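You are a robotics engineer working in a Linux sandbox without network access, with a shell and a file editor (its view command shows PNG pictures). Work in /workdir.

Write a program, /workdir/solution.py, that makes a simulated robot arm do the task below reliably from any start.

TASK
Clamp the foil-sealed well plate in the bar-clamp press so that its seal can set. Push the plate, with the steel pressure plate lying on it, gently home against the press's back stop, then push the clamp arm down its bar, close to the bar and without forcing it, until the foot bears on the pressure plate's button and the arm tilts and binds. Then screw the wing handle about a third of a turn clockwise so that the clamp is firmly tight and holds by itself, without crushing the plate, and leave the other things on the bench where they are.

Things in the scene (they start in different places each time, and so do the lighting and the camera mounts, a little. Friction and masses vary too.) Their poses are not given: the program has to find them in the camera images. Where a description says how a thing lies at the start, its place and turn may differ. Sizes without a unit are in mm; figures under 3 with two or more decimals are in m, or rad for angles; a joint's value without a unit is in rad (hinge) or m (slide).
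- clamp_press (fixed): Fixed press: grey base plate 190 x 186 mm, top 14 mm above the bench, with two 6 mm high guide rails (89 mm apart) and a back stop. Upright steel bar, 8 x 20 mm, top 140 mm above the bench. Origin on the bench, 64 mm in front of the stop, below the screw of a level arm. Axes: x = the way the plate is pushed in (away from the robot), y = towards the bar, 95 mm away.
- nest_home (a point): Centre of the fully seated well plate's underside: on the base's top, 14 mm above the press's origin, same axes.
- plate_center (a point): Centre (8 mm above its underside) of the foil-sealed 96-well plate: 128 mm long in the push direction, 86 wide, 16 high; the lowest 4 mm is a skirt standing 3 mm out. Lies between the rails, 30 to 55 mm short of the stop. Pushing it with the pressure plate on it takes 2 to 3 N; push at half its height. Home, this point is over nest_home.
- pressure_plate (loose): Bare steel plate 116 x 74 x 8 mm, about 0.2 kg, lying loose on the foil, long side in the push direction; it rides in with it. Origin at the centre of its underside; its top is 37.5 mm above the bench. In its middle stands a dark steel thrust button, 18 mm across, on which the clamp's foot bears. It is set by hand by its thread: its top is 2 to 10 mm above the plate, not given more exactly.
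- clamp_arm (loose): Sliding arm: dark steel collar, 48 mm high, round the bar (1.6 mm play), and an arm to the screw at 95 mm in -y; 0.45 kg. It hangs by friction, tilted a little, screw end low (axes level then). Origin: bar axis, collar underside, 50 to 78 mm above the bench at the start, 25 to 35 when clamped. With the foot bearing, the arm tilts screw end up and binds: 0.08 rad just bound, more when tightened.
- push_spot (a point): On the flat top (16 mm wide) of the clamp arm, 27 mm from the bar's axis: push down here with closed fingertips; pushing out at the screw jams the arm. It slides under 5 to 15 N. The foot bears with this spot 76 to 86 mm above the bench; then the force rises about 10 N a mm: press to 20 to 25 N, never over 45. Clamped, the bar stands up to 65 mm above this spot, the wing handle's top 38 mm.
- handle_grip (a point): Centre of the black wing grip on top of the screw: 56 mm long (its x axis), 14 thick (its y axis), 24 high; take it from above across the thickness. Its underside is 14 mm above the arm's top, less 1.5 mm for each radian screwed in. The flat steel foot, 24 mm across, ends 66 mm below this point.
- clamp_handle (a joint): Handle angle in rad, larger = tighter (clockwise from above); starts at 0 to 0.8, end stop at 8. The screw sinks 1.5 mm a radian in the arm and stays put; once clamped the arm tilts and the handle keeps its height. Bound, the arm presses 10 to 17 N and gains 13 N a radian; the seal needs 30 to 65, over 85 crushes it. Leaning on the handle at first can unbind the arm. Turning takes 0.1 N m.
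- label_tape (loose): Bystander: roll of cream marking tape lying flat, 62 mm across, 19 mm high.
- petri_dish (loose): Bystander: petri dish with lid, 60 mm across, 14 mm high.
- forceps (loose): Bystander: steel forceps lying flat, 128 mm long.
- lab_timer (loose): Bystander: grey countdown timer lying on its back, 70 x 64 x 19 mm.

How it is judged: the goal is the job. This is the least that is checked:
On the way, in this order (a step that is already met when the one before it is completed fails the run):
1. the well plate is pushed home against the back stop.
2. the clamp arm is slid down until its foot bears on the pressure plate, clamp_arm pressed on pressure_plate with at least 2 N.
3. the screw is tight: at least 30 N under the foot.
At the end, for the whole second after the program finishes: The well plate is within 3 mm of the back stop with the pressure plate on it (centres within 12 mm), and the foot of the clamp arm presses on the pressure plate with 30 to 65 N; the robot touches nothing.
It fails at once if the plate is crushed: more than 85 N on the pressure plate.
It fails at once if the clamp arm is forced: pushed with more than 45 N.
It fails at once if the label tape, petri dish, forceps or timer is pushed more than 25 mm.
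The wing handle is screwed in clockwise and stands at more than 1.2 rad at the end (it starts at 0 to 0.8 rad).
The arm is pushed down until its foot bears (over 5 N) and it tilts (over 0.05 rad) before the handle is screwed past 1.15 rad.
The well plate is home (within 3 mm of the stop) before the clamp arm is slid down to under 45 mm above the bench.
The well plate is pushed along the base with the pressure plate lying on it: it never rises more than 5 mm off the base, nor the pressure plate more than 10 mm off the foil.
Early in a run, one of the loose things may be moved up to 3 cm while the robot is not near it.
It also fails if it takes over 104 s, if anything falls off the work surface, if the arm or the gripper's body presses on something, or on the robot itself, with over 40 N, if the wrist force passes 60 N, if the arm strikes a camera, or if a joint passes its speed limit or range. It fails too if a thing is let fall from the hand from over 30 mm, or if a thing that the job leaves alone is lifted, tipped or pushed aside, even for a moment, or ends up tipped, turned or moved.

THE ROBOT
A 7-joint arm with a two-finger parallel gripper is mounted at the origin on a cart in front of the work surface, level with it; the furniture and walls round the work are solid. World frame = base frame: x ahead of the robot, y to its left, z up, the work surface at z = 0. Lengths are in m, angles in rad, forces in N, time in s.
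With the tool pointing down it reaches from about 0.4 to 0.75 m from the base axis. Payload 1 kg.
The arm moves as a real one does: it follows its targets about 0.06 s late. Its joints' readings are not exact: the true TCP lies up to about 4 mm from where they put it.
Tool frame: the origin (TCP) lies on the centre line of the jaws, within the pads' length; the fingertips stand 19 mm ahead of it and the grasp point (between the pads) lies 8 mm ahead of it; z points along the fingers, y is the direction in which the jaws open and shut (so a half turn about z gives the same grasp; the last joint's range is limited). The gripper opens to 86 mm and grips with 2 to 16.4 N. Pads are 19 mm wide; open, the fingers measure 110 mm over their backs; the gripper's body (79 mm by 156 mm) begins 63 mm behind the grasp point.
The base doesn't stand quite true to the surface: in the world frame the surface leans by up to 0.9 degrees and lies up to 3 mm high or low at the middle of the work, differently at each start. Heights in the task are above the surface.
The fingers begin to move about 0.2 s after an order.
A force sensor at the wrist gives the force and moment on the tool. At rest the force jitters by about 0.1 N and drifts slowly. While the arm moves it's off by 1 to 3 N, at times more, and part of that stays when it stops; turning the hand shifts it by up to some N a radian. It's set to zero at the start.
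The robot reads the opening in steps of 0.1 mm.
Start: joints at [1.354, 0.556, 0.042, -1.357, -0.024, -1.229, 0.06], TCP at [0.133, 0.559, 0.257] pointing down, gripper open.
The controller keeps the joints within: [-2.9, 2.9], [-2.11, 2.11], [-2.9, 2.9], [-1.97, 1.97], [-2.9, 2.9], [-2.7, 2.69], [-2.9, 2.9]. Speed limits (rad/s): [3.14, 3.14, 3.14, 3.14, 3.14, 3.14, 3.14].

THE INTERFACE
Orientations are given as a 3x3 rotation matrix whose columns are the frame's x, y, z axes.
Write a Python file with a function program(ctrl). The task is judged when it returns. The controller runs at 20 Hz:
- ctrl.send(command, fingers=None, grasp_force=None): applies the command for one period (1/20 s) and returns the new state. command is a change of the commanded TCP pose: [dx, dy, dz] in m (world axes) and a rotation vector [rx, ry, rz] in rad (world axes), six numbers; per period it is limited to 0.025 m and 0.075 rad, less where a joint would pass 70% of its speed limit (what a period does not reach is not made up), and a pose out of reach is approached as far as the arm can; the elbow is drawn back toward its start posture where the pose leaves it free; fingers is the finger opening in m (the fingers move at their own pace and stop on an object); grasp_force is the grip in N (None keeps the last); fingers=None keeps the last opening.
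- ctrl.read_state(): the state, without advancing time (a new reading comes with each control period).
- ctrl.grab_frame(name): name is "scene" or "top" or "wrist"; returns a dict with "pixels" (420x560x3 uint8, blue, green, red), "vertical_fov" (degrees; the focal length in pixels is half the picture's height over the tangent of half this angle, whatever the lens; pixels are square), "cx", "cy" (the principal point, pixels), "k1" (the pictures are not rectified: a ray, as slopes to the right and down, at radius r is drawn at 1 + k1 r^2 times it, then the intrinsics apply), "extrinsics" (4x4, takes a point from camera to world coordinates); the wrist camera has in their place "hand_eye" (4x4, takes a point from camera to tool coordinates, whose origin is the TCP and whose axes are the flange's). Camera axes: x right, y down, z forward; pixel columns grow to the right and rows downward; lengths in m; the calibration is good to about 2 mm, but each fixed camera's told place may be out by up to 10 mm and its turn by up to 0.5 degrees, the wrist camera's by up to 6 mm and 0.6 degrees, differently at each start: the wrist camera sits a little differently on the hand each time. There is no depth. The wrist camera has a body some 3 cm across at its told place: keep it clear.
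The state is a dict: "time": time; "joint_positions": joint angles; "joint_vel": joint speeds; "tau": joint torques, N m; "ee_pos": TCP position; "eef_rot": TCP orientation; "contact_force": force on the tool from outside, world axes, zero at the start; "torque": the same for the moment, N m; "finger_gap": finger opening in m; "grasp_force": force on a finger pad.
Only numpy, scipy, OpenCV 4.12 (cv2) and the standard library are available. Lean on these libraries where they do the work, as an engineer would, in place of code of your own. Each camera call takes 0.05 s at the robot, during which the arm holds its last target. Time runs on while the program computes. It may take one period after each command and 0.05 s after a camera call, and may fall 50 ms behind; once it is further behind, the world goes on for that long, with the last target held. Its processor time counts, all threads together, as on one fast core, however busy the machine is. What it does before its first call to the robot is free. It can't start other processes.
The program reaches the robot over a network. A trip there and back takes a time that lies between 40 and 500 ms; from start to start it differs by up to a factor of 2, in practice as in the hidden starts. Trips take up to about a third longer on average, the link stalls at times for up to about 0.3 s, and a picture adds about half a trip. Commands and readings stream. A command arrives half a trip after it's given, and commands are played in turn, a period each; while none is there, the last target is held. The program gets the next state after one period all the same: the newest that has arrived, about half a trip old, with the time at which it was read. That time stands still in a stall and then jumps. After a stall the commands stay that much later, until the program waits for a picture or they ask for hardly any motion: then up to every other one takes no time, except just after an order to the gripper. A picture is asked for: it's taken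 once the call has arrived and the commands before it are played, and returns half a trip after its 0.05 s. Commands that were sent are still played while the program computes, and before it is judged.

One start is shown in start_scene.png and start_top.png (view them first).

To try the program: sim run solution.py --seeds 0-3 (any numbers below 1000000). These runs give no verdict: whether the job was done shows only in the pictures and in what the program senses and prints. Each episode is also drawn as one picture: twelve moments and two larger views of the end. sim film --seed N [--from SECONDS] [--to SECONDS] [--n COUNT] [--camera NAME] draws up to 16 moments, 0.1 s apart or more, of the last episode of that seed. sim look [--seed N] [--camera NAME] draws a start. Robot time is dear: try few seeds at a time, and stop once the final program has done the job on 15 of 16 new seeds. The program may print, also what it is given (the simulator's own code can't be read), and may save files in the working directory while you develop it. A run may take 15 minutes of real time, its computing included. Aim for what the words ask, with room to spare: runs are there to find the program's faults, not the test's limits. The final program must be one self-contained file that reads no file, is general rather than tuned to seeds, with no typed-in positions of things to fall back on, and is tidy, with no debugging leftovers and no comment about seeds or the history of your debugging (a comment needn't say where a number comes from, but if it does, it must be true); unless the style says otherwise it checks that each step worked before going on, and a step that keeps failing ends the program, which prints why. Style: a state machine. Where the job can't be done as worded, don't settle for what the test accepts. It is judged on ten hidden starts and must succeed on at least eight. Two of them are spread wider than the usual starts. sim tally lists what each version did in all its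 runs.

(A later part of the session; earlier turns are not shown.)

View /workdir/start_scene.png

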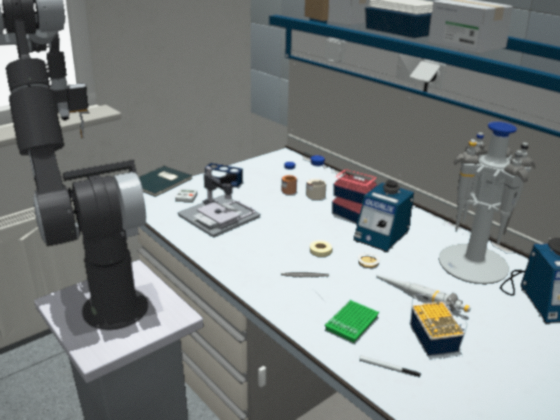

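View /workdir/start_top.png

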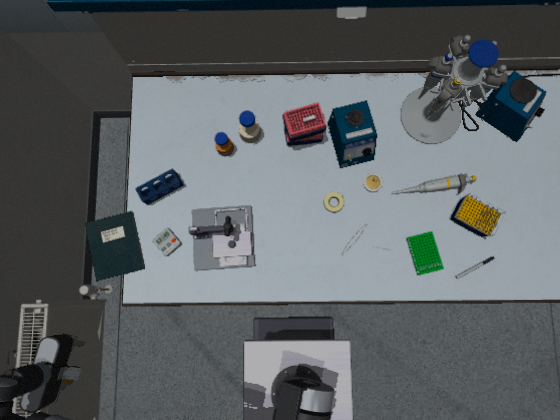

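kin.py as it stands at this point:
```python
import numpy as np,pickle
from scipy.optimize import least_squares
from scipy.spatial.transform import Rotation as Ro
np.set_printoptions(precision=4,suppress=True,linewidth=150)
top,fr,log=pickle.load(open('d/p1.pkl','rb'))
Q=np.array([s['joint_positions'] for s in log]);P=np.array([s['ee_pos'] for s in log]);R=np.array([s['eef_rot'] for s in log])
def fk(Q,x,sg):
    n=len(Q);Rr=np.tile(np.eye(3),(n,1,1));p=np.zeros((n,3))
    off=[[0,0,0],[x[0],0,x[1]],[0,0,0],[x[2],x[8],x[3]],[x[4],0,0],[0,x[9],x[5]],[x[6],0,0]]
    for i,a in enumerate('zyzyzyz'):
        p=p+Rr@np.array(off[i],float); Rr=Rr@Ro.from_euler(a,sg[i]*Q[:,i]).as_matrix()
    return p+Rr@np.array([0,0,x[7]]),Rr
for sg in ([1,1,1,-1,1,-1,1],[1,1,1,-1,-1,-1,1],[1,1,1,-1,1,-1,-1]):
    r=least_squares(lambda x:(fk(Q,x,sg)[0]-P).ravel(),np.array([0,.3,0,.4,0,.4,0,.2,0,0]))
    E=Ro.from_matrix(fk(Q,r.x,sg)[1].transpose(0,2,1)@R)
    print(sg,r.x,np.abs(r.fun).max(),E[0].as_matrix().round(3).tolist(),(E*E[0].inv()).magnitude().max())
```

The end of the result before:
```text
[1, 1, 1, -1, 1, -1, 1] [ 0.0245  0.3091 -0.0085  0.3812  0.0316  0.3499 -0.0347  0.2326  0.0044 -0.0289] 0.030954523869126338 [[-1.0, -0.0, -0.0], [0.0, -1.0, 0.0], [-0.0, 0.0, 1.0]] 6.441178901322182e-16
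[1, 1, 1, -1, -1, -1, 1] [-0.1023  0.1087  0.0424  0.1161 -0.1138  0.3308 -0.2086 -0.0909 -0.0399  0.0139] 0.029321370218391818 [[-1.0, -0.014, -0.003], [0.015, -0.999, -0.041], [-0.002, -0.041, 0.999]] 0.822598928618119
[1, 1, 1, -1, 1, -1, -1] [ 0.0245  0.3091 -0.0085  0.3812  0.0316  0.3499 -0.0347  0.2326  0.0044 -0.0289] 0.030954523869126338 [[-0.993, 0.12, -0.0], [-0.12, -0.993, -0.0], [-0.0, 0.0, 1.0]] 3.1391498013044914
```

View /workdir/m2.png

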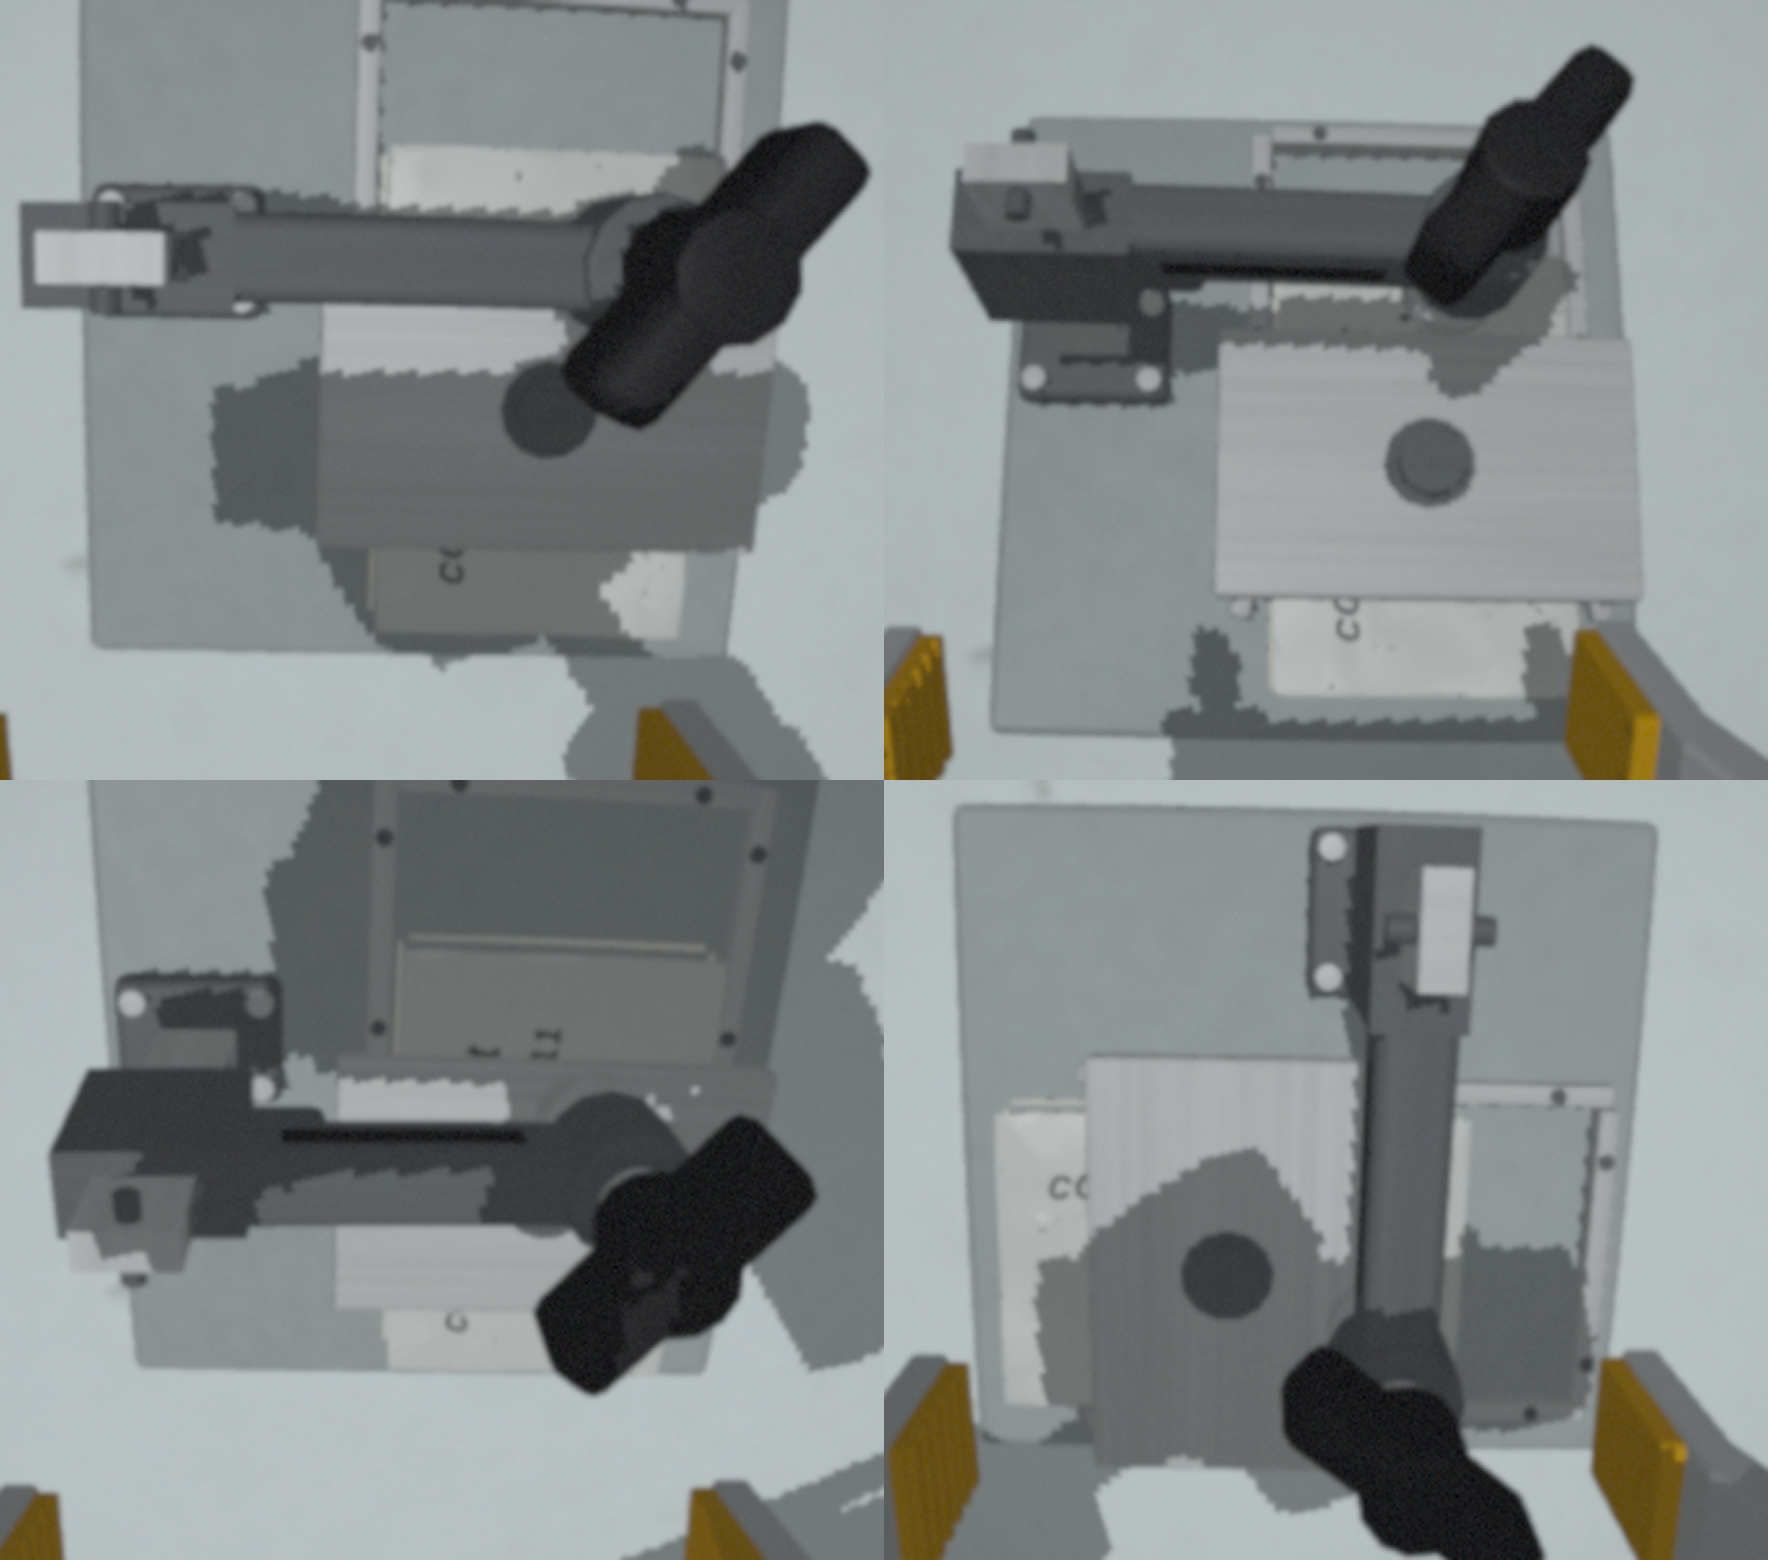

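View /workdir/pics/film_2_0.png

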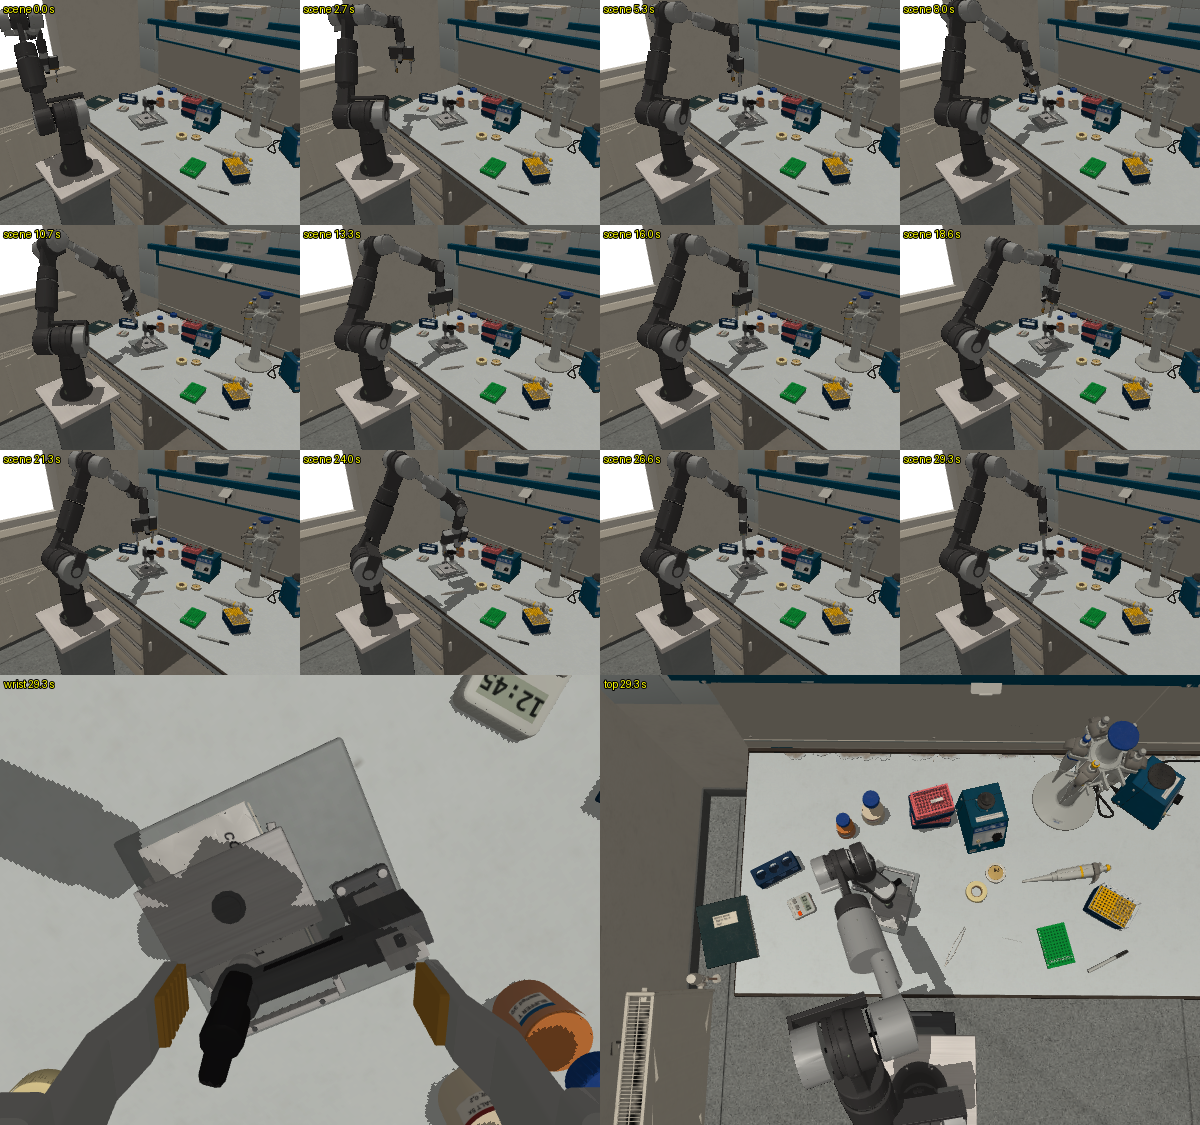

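```bash
cd /workdir; cat > kin.py <<'E'
import numpy as np,pickle
from scipy.spatial.transform import Rotation as Ro
np.set_printoptions(precision=4,suppress=True,linewidth=150)
top,fr,log=pickle.load(open('d/p1.pkl','rb'))
Q=np.array([s['joint_positions'] for s in log]);P=np.array([s['ee_pos'] for s in log])
sg=[1,1,1,-1,1,-1,1]
Rs=[np.tile(np.eye(3),(len(Q),1,1))]
for i,a in enumerate('zyzyzyz'): Rs.append(Rs[-1]@Ro.from_euler(a,sg[i]*Q[:,i]).as_matrix())
A=np.concatenate(Rs,2).reshape(-1,24)
x=np.linalg.lstsq(A,P.ravel(),rcond=1e-9)[0]
print(x.reshape(8,3),np.abs(A@x-P.ravel()).max())
E
python3 kin.py
python3 -c "
import cv2,numpy as np,pickle
top,fr,log=pickle.load(open('d/p1.pkl','rb'))
for i in (0,2,6,7,3,8):
  im=cv2.resize(np.uint8(255*(fr[i][0]['pixels']/255.)**.6),None,fx=3,fy=3,interpolation=cv2.INTER_CUBIC)
  cv2.imwrite(f'd/v{i}.png',im)
"
```

View /workdir/d/v0.png

View /workdir/d/v7.png

View /workdir/d/v8.png

```text
[[-0.      0.      0.1411]
 [-0.      0.0471  0.1411]
 [ 0.      0.0471  0.2266]
 [ 0.     -0.0363  0.2266]
 [-0.     -0.0363  0.1759]
 [ 0.     -0.023   0.1759]
 [-0.     -0.0229  0.1451]
 [ 0.      0.      0.1451]] 8.881784197001252e-16
```

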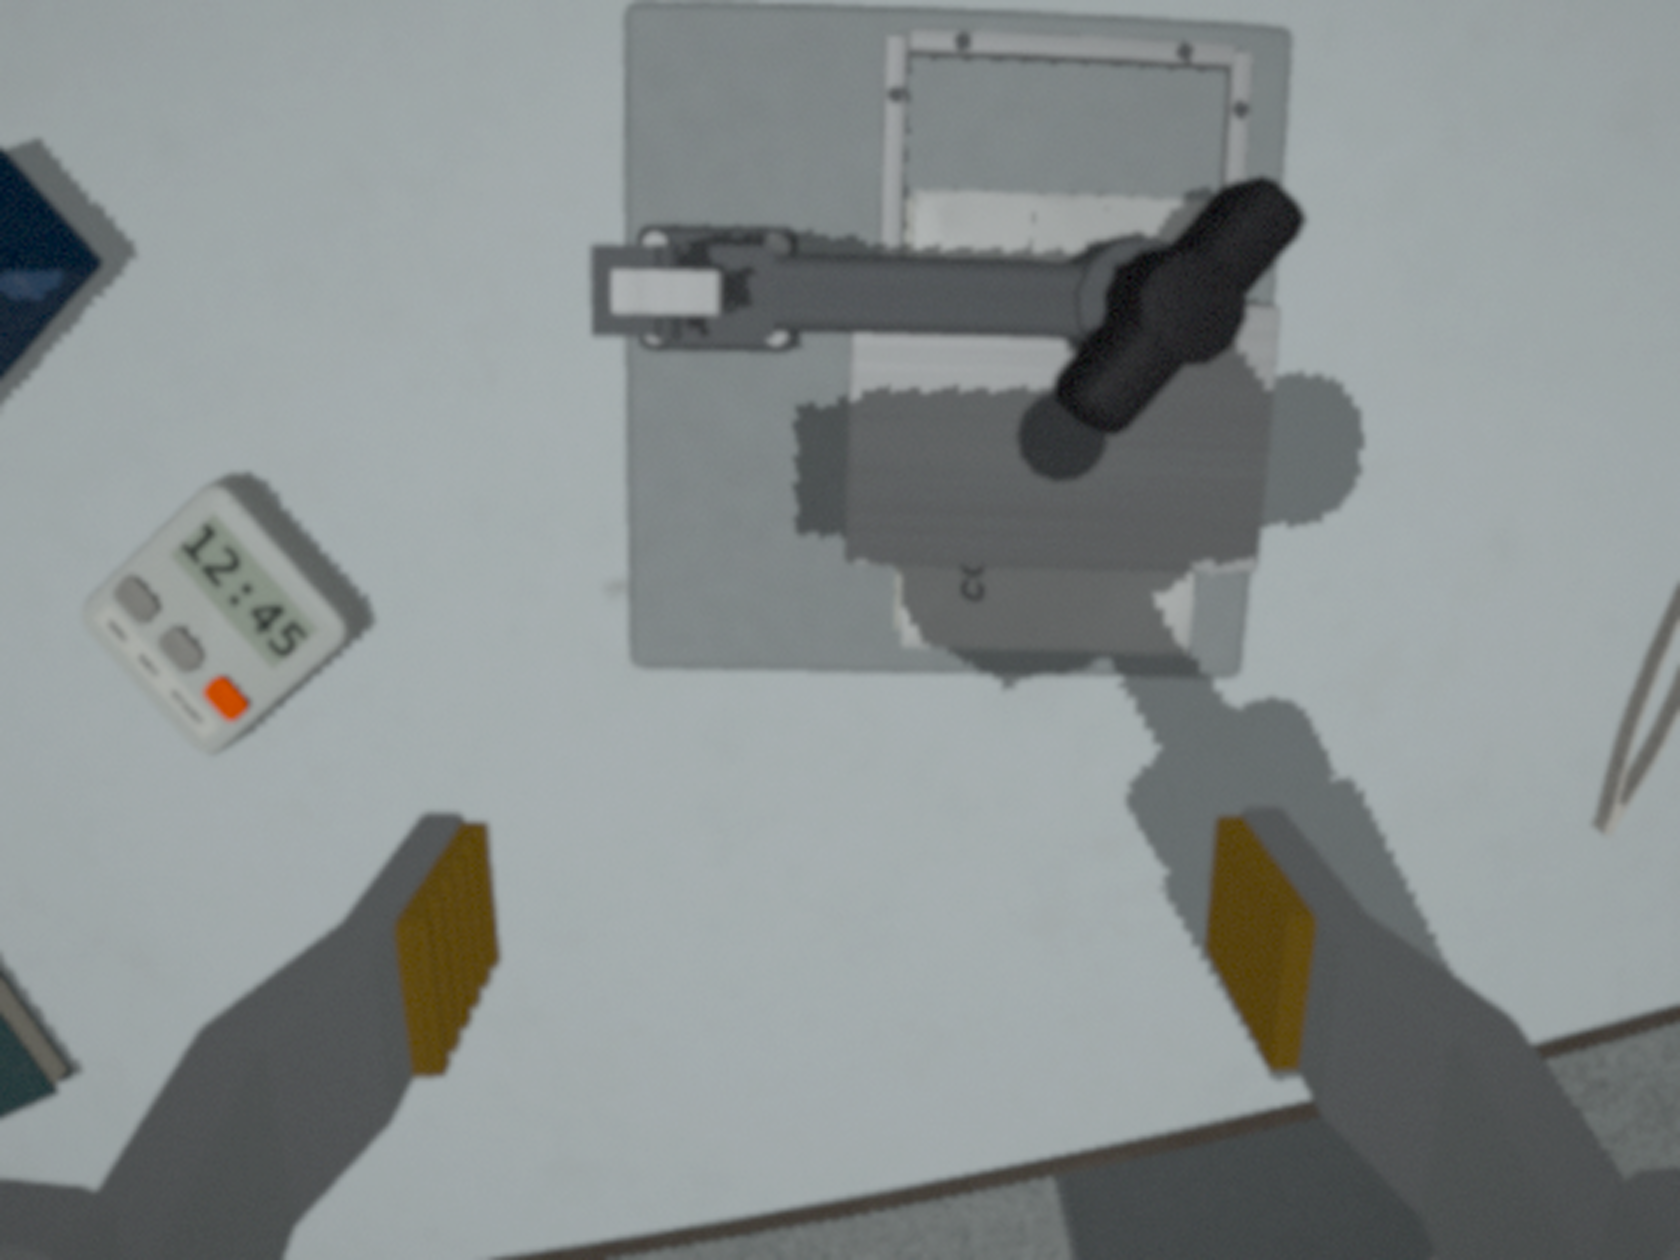

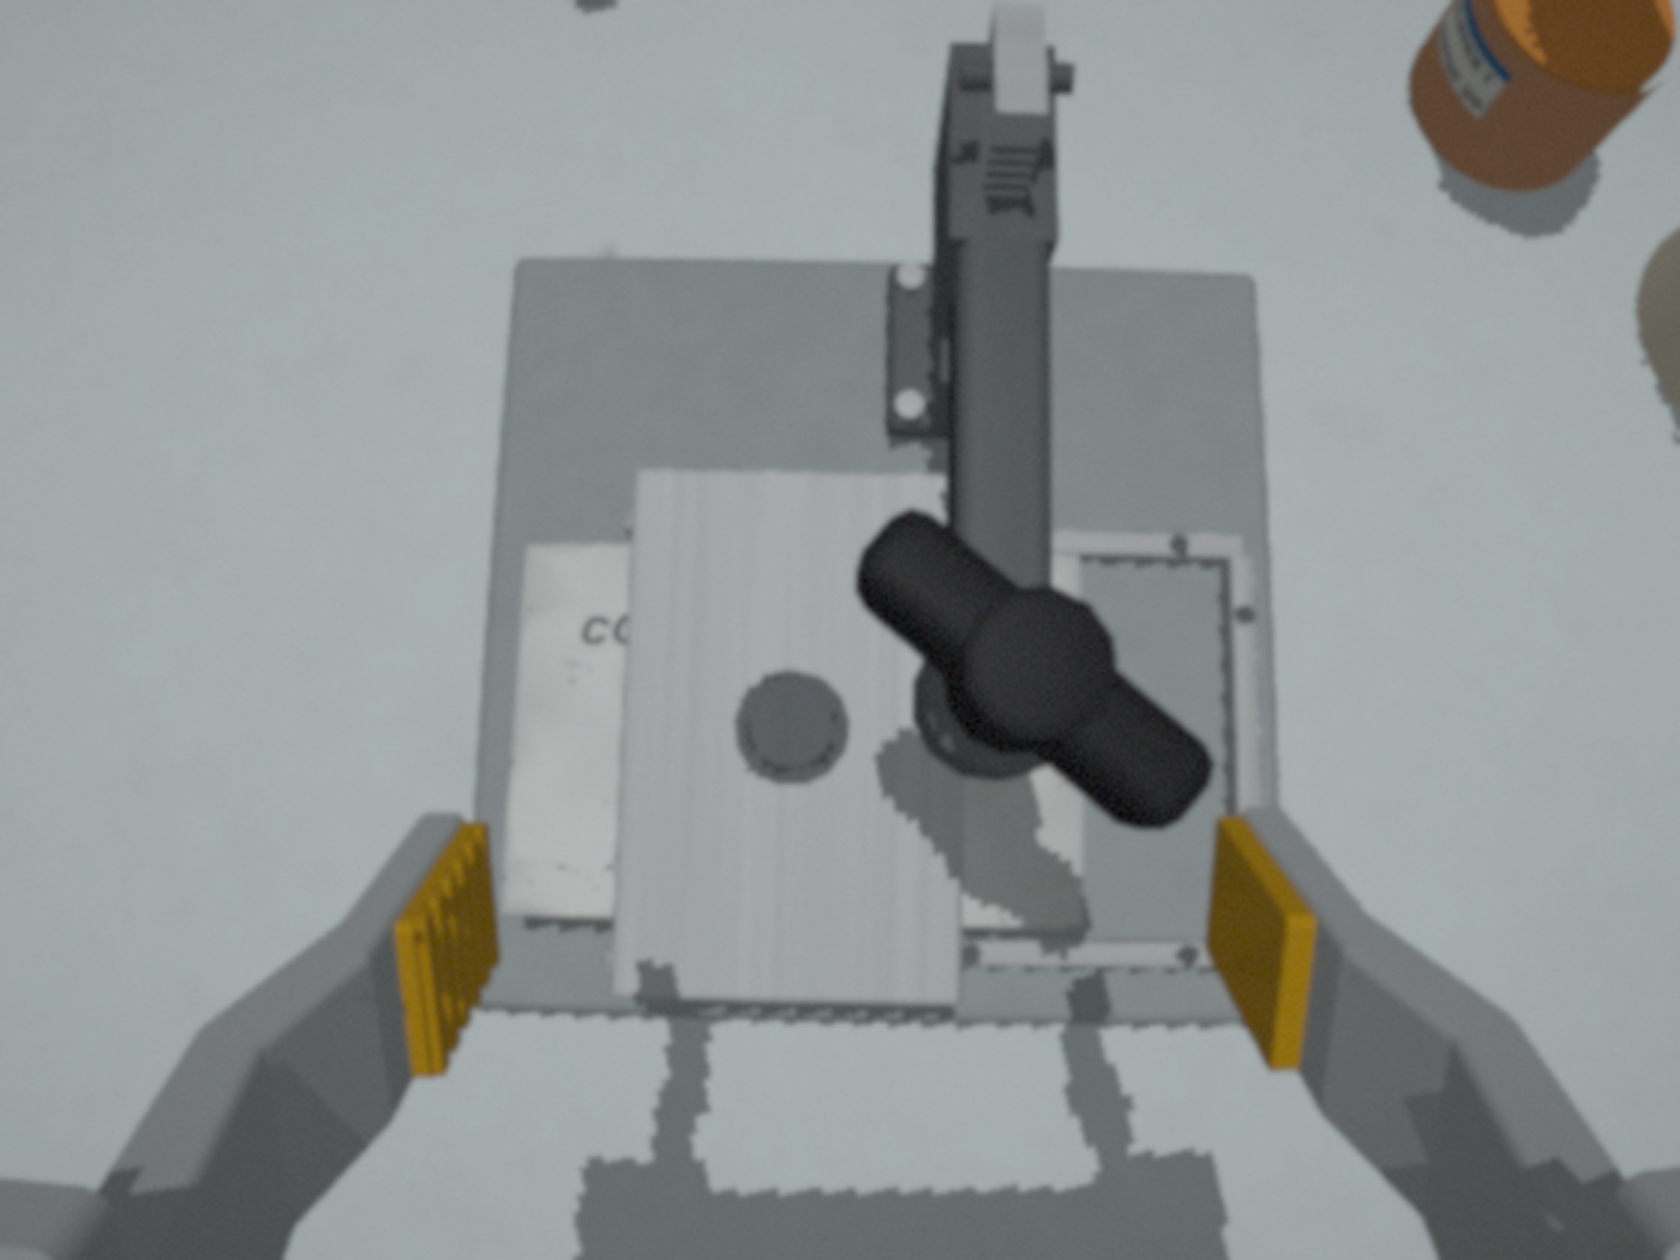

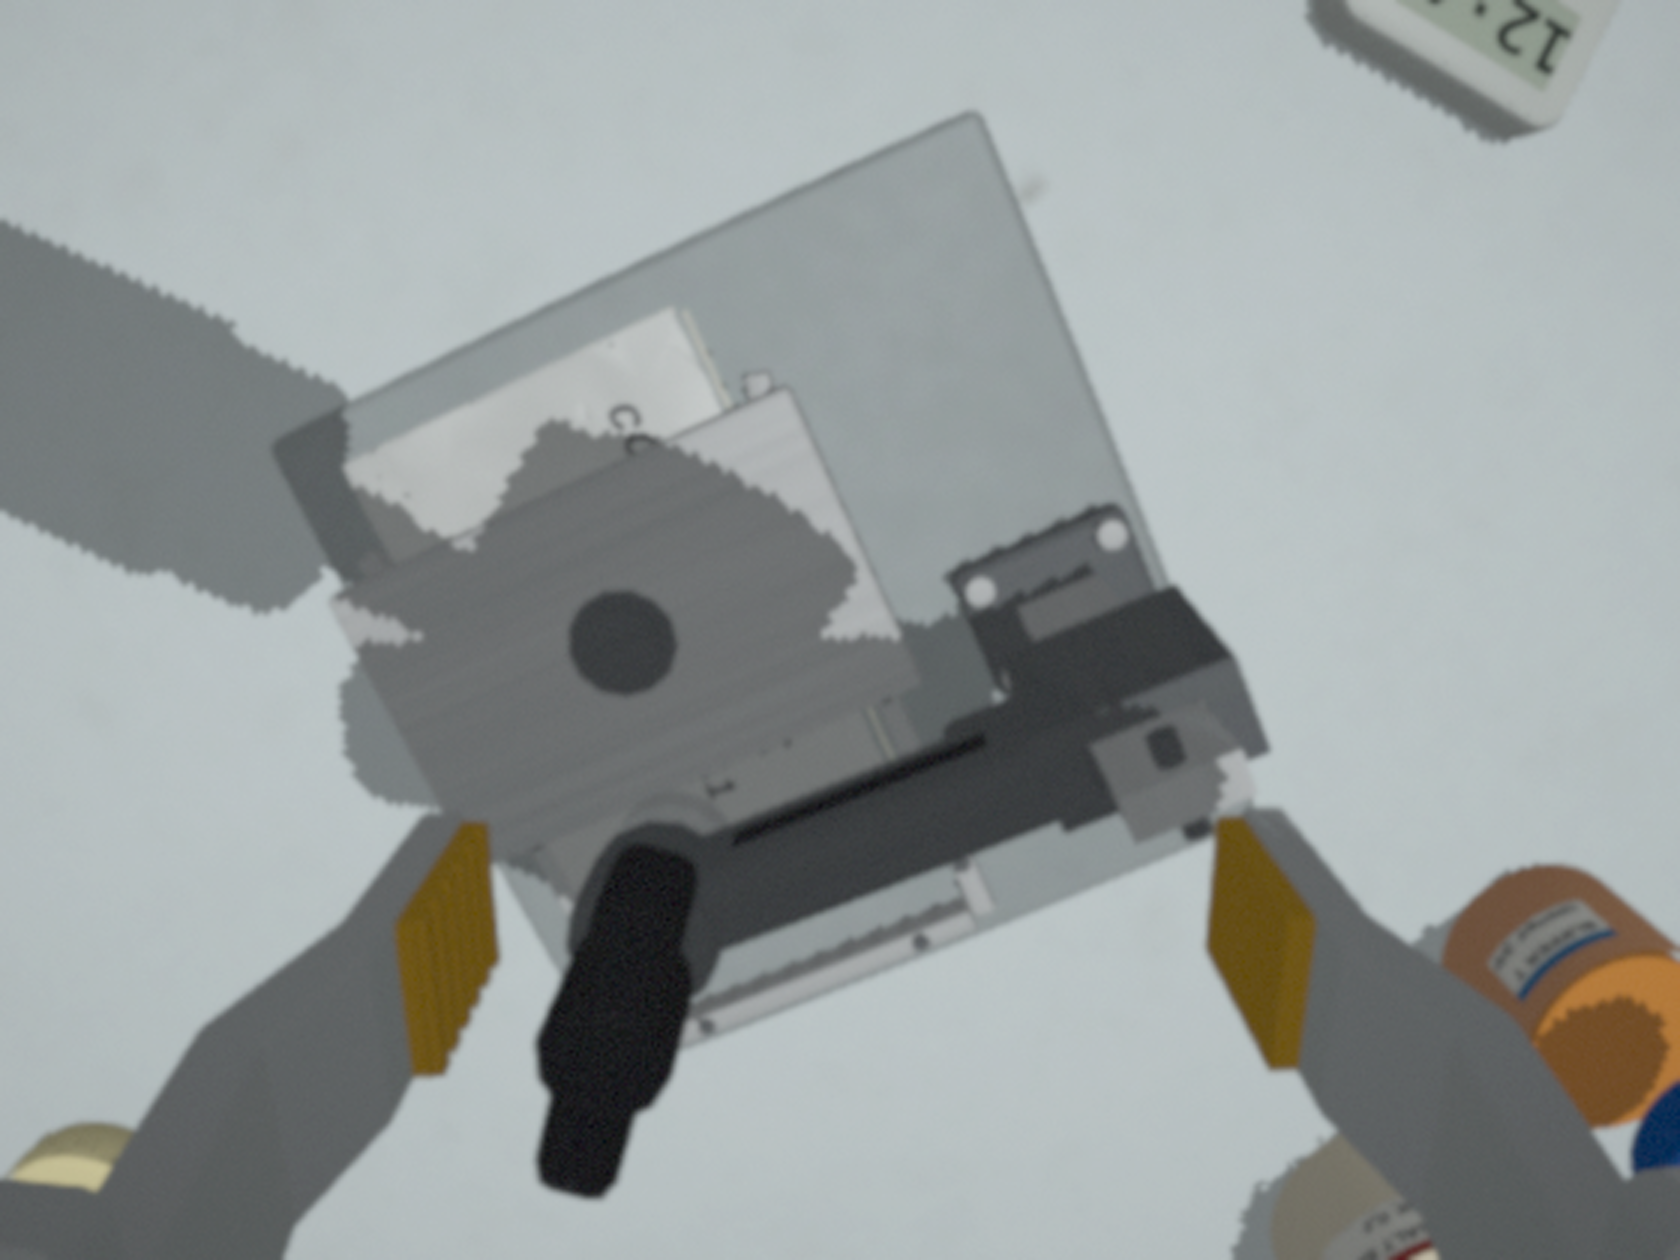

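```bash
cd /workdir; cat > ba.py <<'E'
import numpy as np,pickle
from scipy.optimize import least_squares
from scipy.spatial.transform import Rotation as Ro
np.set_printoptions(precision=1,suppress=True,linewidth=150)
top,fr,log=pickle.load(open('d/p1.pkl','rb'))
O={0:dict(cFL=(627,2),cFR=(1291,28),cNR=(1240,678),cNL=(632,665),sL=(963,41),sR=(1185,50),rL=(897,94),rR=(1241,108),tFL=(611,268),tFR=(721,270),tNR=(721,315),tNL=(611,313),btn=(1062,437),pNR=(1257,572),pFR=(1280,306),kFL=(592,245),kNL=(593,334),wNL=(902,646),wNR=(1189,652),wFL=(915,190)),
7:dict(cNL=(518,258),cFL=(1253,275),rL=(1180,544),sL=(1245,613),rR=(1188,955),rR2=(970,955),tNR=(997,112),tFR=(1046,113),bNL=(911,275),bNR=(910,404),btn=(792,727),pNL=(637,470),pNR=(614,993),pFR=(957,1002),kNL=(951,44),kNR=(951,241),kFR=(1057,240),wNL=(527,545),wNR=(503,912)),
8:dict(cNL=(978,108),cNR=(272,441),sL=(921,941),sR=(707,1027),rL=(961,865),bNL=(1112,535),bNR=(980,592),btn=(622,642),pNL=(790,386),pNR=(331,601),pFL=(921,683),kNL=(1232,656),kFL=(1269,748),kFR=(1064,831),kbNL=(1176,586),wNL=(674,306),wNR=(342,464))}
obs=[(v,k,(np.array(p)+.5)/3-.5) for v in O for k,p in O[v].items()]
O2={6:((884,780),(130,50),dict(cNL=(954,803),cFL=(1658,824),bNL=(1332,847),bNR=(1328,977),tNL=(1423,867),tFL=(1474,869),tFR=(1468,995),tNR=(1417,993),rL=(1559,1097),sL=(1607,1162),sR=(1587,1364),rR=(1531,1414),btn=(1227,1276),pNL=(1087,1057),kFL=(1482,828),kFR=(1470,1034),kNL=(1378,826),wNL=(995,1113))),
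5:((0,780),(140,0),dict(sL=(460,783),sR=(704,795),rL=(384,837),rR=(758,854),rL2=(378,1028),rR2=(728,1039),bFL=(132,1002),bFR=(259,1002),cNL=(136,1366),cNR=(708,1374),pNL=(336,1306),kFL=(51,1153),kbFL=(90,1070),kbFR=(252,1072),kNR=(247,1236),wFL=(408,956))),
2:((884,0),(140,30),dict(cFL=(1030,117),cNL=(991,732),bNL=(1034,378),bNR=(1149,379),tFL=(966,143),tFR=(1067,144),tNR=(1066,182),tNL=(964,181),sL=(1320,133),rL=(1262,181),btn=(1431,463),pFL=(1220,343),pFR=(1630,341),pNR=(1642,600),pNL=(1216,595),kNL=(951,249),kFR=(1131,174),kbNL=(989,319),wNL=(1270,695)))}
for v,(a,b,d) in O2.items(): obs+=[(v,k,(np.array(p)-a+.5)/2.6-.5+b) for k,p in d.items()]
names=sorted({k for v,k,p in obs if sum(kk==k for _,kk,_ in obs)>1}); obs=[o for o in obs if o[1] in names]
def T(x): M=np.eye(4);M[:3,:3]=Ro.from_rotvec(x[3:]).as_matrix();M[:3,3]=x[:3];return M
def res(x):
    r=[];X=x[60:].reshape(-1,3)
    C={}
    for v in range(9):
        f,s=fr[v];E=np.eye(4);E[:3,:3]=s['eef_rot'];E[:3,3]=s['ee_pos']
        C[v]=np.linalg.inv(E@T(x[6+6*v:12+6*v])@f['hand_eye']@T(x[:6]))
    F=210/np.tan(np.radians(f['vertical_fov']/2))
    for v,k,p in obs:
        c=C[v]@np.r_[X[names.index(k)],1];u=c[:2]/c[2];u=u*(1+f['k1']*u@u)
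        r+=list((F*u+[f['cx'],f['cy']]-p)/.5)
    return np.r_[r,x[:3]/.004,x[3:6]/.006,(x[6:60].reshape(9,6)/([.0005]*3+[.002]*3)).ravel()]
r=least_squares(res,np.r_[np.zeros(60),np.tile([.53,.12,.02],len(names))],loss='soft_l1')
print('he',r.x[:6]*1000,'\n',r.x[6:60].reshape(9,6)*1000,np.sqrt(np.mean(r.fun[:2*len(obs)]**2))*.5)
X=dict(zip(names,r.x[60:].reshape(-1,3)))
ey=X['cFL']+X['cNL']-X['cNR']-X['cNR']; ex=X['cFL']-X['cNL'];ey=X['cNL']-X['cNR']
ex/=np.linalg.norm(ex);ez=np.cross(ex,ey);ez/=np.linalg.norm(ez);ey=np.cross(ez,ex);R=np.c_[ex,ey,ez]
t=np.mean([X[k] for k in ('tFL','tFR','tNL','tNR')],0);o=t-R@[0,.095,.14]
print(o*1000,R*1000)
for k in names: print(k,R.T@(X[k]-o)*1000)
E
python3 ba.py
python3 -c "
import cv2,numpy as np,pickle
top,fr,log=pickle.load(open('d/p1.pkl','rb'))
g=lambda i,a,b:cv2.resize(np.uint8(255*(fr[i][0]['pixels'][250:,a:b]/255.)**.5),None,fx=4,fy=4,interpolation=cv2.INTER_CUBIC)
cv2.imwrite('m2.png',np.vstack([g(4,80,500),np.hstack([g(7,0,210),g(7,350,560)])]))"
```

View /workdir/m2.png

```text
he [-3.2 -2.5  0.4  0.9  2.8 14.2] 
 [[-0.3 -0.3  0.1  0.6 -0.7 -0.2]
 [-0.   0.  -0.  -0.   0.  -0. ]
 [ 0.4  0.6  0.3  0.3  0.   1. ]
 [-0.   0.   0.  -0.  -0.  -0. ]
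 [ 0.  -0.  -0.  -0.   0.  -0. ]
 [ 0.  -0.2  0.1 -0.1  0.1 -0.1]
 [ 0.2  0.2 -1.2 -3.9  0.3  0.3]
 [-0.5 -0.3 -0.   0.1 -1.6  0.4]
 [ 0.1  0.1 -0.   0.4  2.1 -0.9]] 0.4000089161448814
[553.9  79.8   0.9] [[ 971.4  237.4   -5. ]
 [-237.4  971.4   -4. ]
 [   3.9    5.1 1000. ]]
bNL [-12.8 111.4  25.7]
bNR [-12.6  78.3  25.7]
btn [-37.4  -0.1  37.8]
cFL [ 76.3 121.5  11.2]
cNL [-113.3  121.5   11.2]
cNR [-113.2  -64.9   11.2]
kFL [  8.9 112.7 116.8]
kFR [  9.   75.6 115.9]
kNL [ -9.5 112.3 118. ]
kNR [ -9.2  75.3 115.2]
kbNL [-10.4 114.1  73.3]
pFL [-2.4 58.  39. ]
pFR [ -0.7 -57.6  36.3]
pNL [-74.2  57.5  35.6]
pNR [-73.4 -57.6  37.8]
rL [52.4 47.3 19.2]
rR [ 52.8 -48.1  18.8]
rR2 [  3.2 -48.7  18.3]
sL [66.4 30.1 23.1]
sR [ 66.8 -30.2  23.3]
tFL [  4.1 105.1 139.9]
tFR [  4.1  85.  140. ]
tNL [ -4.1 105.  140.1]
tNR [ -4.   84.9 140. ]
wFL [26.1 41.4 32.4]
wNL [-100.2   41.3   28.9]
wNR [-99.6 -41.9  32.1]
```

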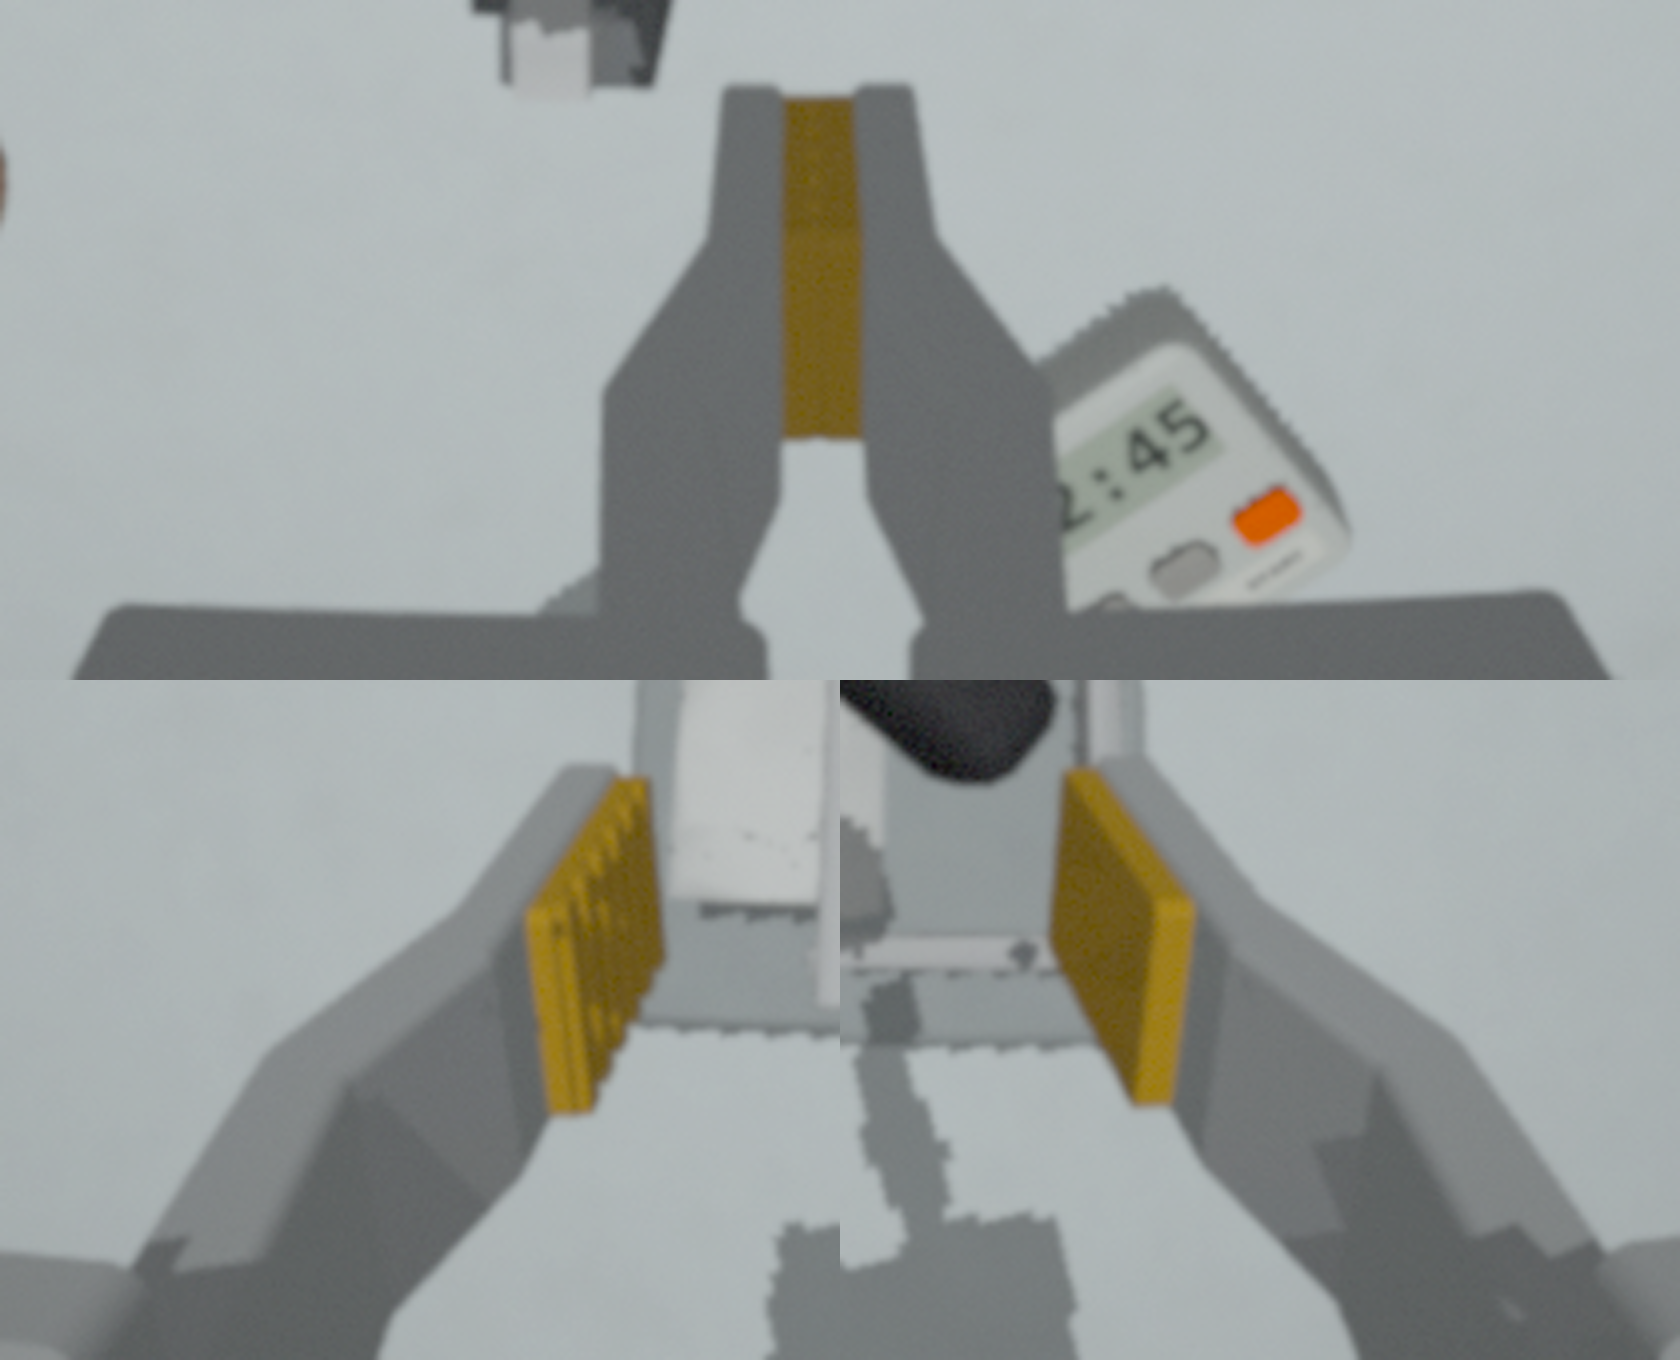

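```bash
cd /workdir; cat >> ba.py <<'E'
f=fr[7][0];H=f['hand_eye']@T(r.x[:6]);F=210/np.tan(np.radians(f['vertical_fov']/2))
def ray(p):
    d=(np.array(p)-[f['cx'],f['cy']])/F;u=d.copy()
    for i in range(10):u=d/(1+f['k1']*u@u)
    return H[:3,:3]@np.r_[u,1]
cl=lambda p:((p[0]+.5)/4-.5+80,(p[1]+.5)/4-.5+250)
op=lambda p:((p[0]+.5)/4-.5+(0 if p[0]<840 else 140),(p[1]-680+.5)/4-.5+250)
go,gc=fr[7][1]['finger_gap'],fr[4][1]['finger_gap'];print(go,gc)
for n,c,o in [('tip',(724,88),(565,768)),('k1',(708,240),(455,912)),('k2',(604,392),(268,1055)),('tip',(912,86),(1145,757)),('k1',(937,238),(1258,900)),('k2',(1050,385),(1462,1040)),('padrear',(783,438),(551,1113)),('padrear',(863,438),(1172,1104)),('padtip',(783,98),(618,779)),('padtip',(854,97),(1096,770))]:
    a,b=ray(cl(c)),ray(op(o));sg=1 if o[0]>840 else -1
    t=np.linalg.lstsq(np.c_[b,-a],[0,sg*(go-gc)/2,0],rcond=None)[0];print(n,(H[:3,3]+a*t[1])*1000)
for n,l,rr in [('tip in top',(648,779),(1066,771)),('tip in bot',(664,957),(1050,942)),('rear in bot',(592,1112),(1134,1105)),('rear in top',(568,905),(1155,900))]:
    a,b=ray(op(l)),ray(op(rr));t=np.linalg.lstsq(np.c_[b,-a],[0,go,0],rcond=None)[0];print(n,(H[:3,3]+a*t[1])*1000,(H[:3,3]+b*t[0])*1000)
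E
python3 ba.py | tail -15
cat > reach.py <<'E'
import numpy as np
from scipy.spatial.transform import Rotation as Ro
def w(q3,q4): return np.array([0,.0942,0])+[0,0,.4532]+Ro.from_euler('z',q3).apply(np.array([0,-.0726,0])+Ro.from_euler('y',-q4).apply([0,0,.3518]))
for q3 in (-1.5,-1.2,-.9,-.6,-.3,0,.3,.6,.9): print(q3,np.linalg.norm(w(q3,-1.97)))
E
python3 reach.py; for s in $(seq 8 31); do sim look --seed $s --camera top >/dev/null; done; ls pics | wc -l
```

```text
0.085544 0.00044399999999999995
tip [ 9.1 -8.1 17.5]
k1 [  9.1  -8.1 -10.2]
k2 [  9.1 -13.6 -30.1]
tip [ 8.4  8.5 19. ]
k1 [ 7.8  8.7 -8.1]
k2 [  9.   14.2 -29.9]
padrear [-8.1 -3.  -9.9]
padrear [-8.5  3.1 -9.4]
padtip [ 8.7 -2.9 16.1]
padtip [ 8.4  3.3 16.7]
tip in top [  9.1 -42.7  16. ] [ 8.5 42.9 15.7]
tip in bot [ -8.4 -42.9  15.8] [-8.3 42.7 15.9]
rear in bot [ -8.5 -42.7  -8.5] [-9.1 42.9 -9. ]
rear in top [  9.3 -42.6  -8.2] [ 8.5 43.  -8.6]
-1.5 0.3968314236689198
-1.2 0.3968421314990354
-0.9 0.40375632454154503
-0.6 0.4166379562595054
-0.3 0.43387062451345776
0 0.4535190645317531
0.3 0.47364244497613534
0.6 0.4924936143924537
0.9 0.5086167818735369
35
```

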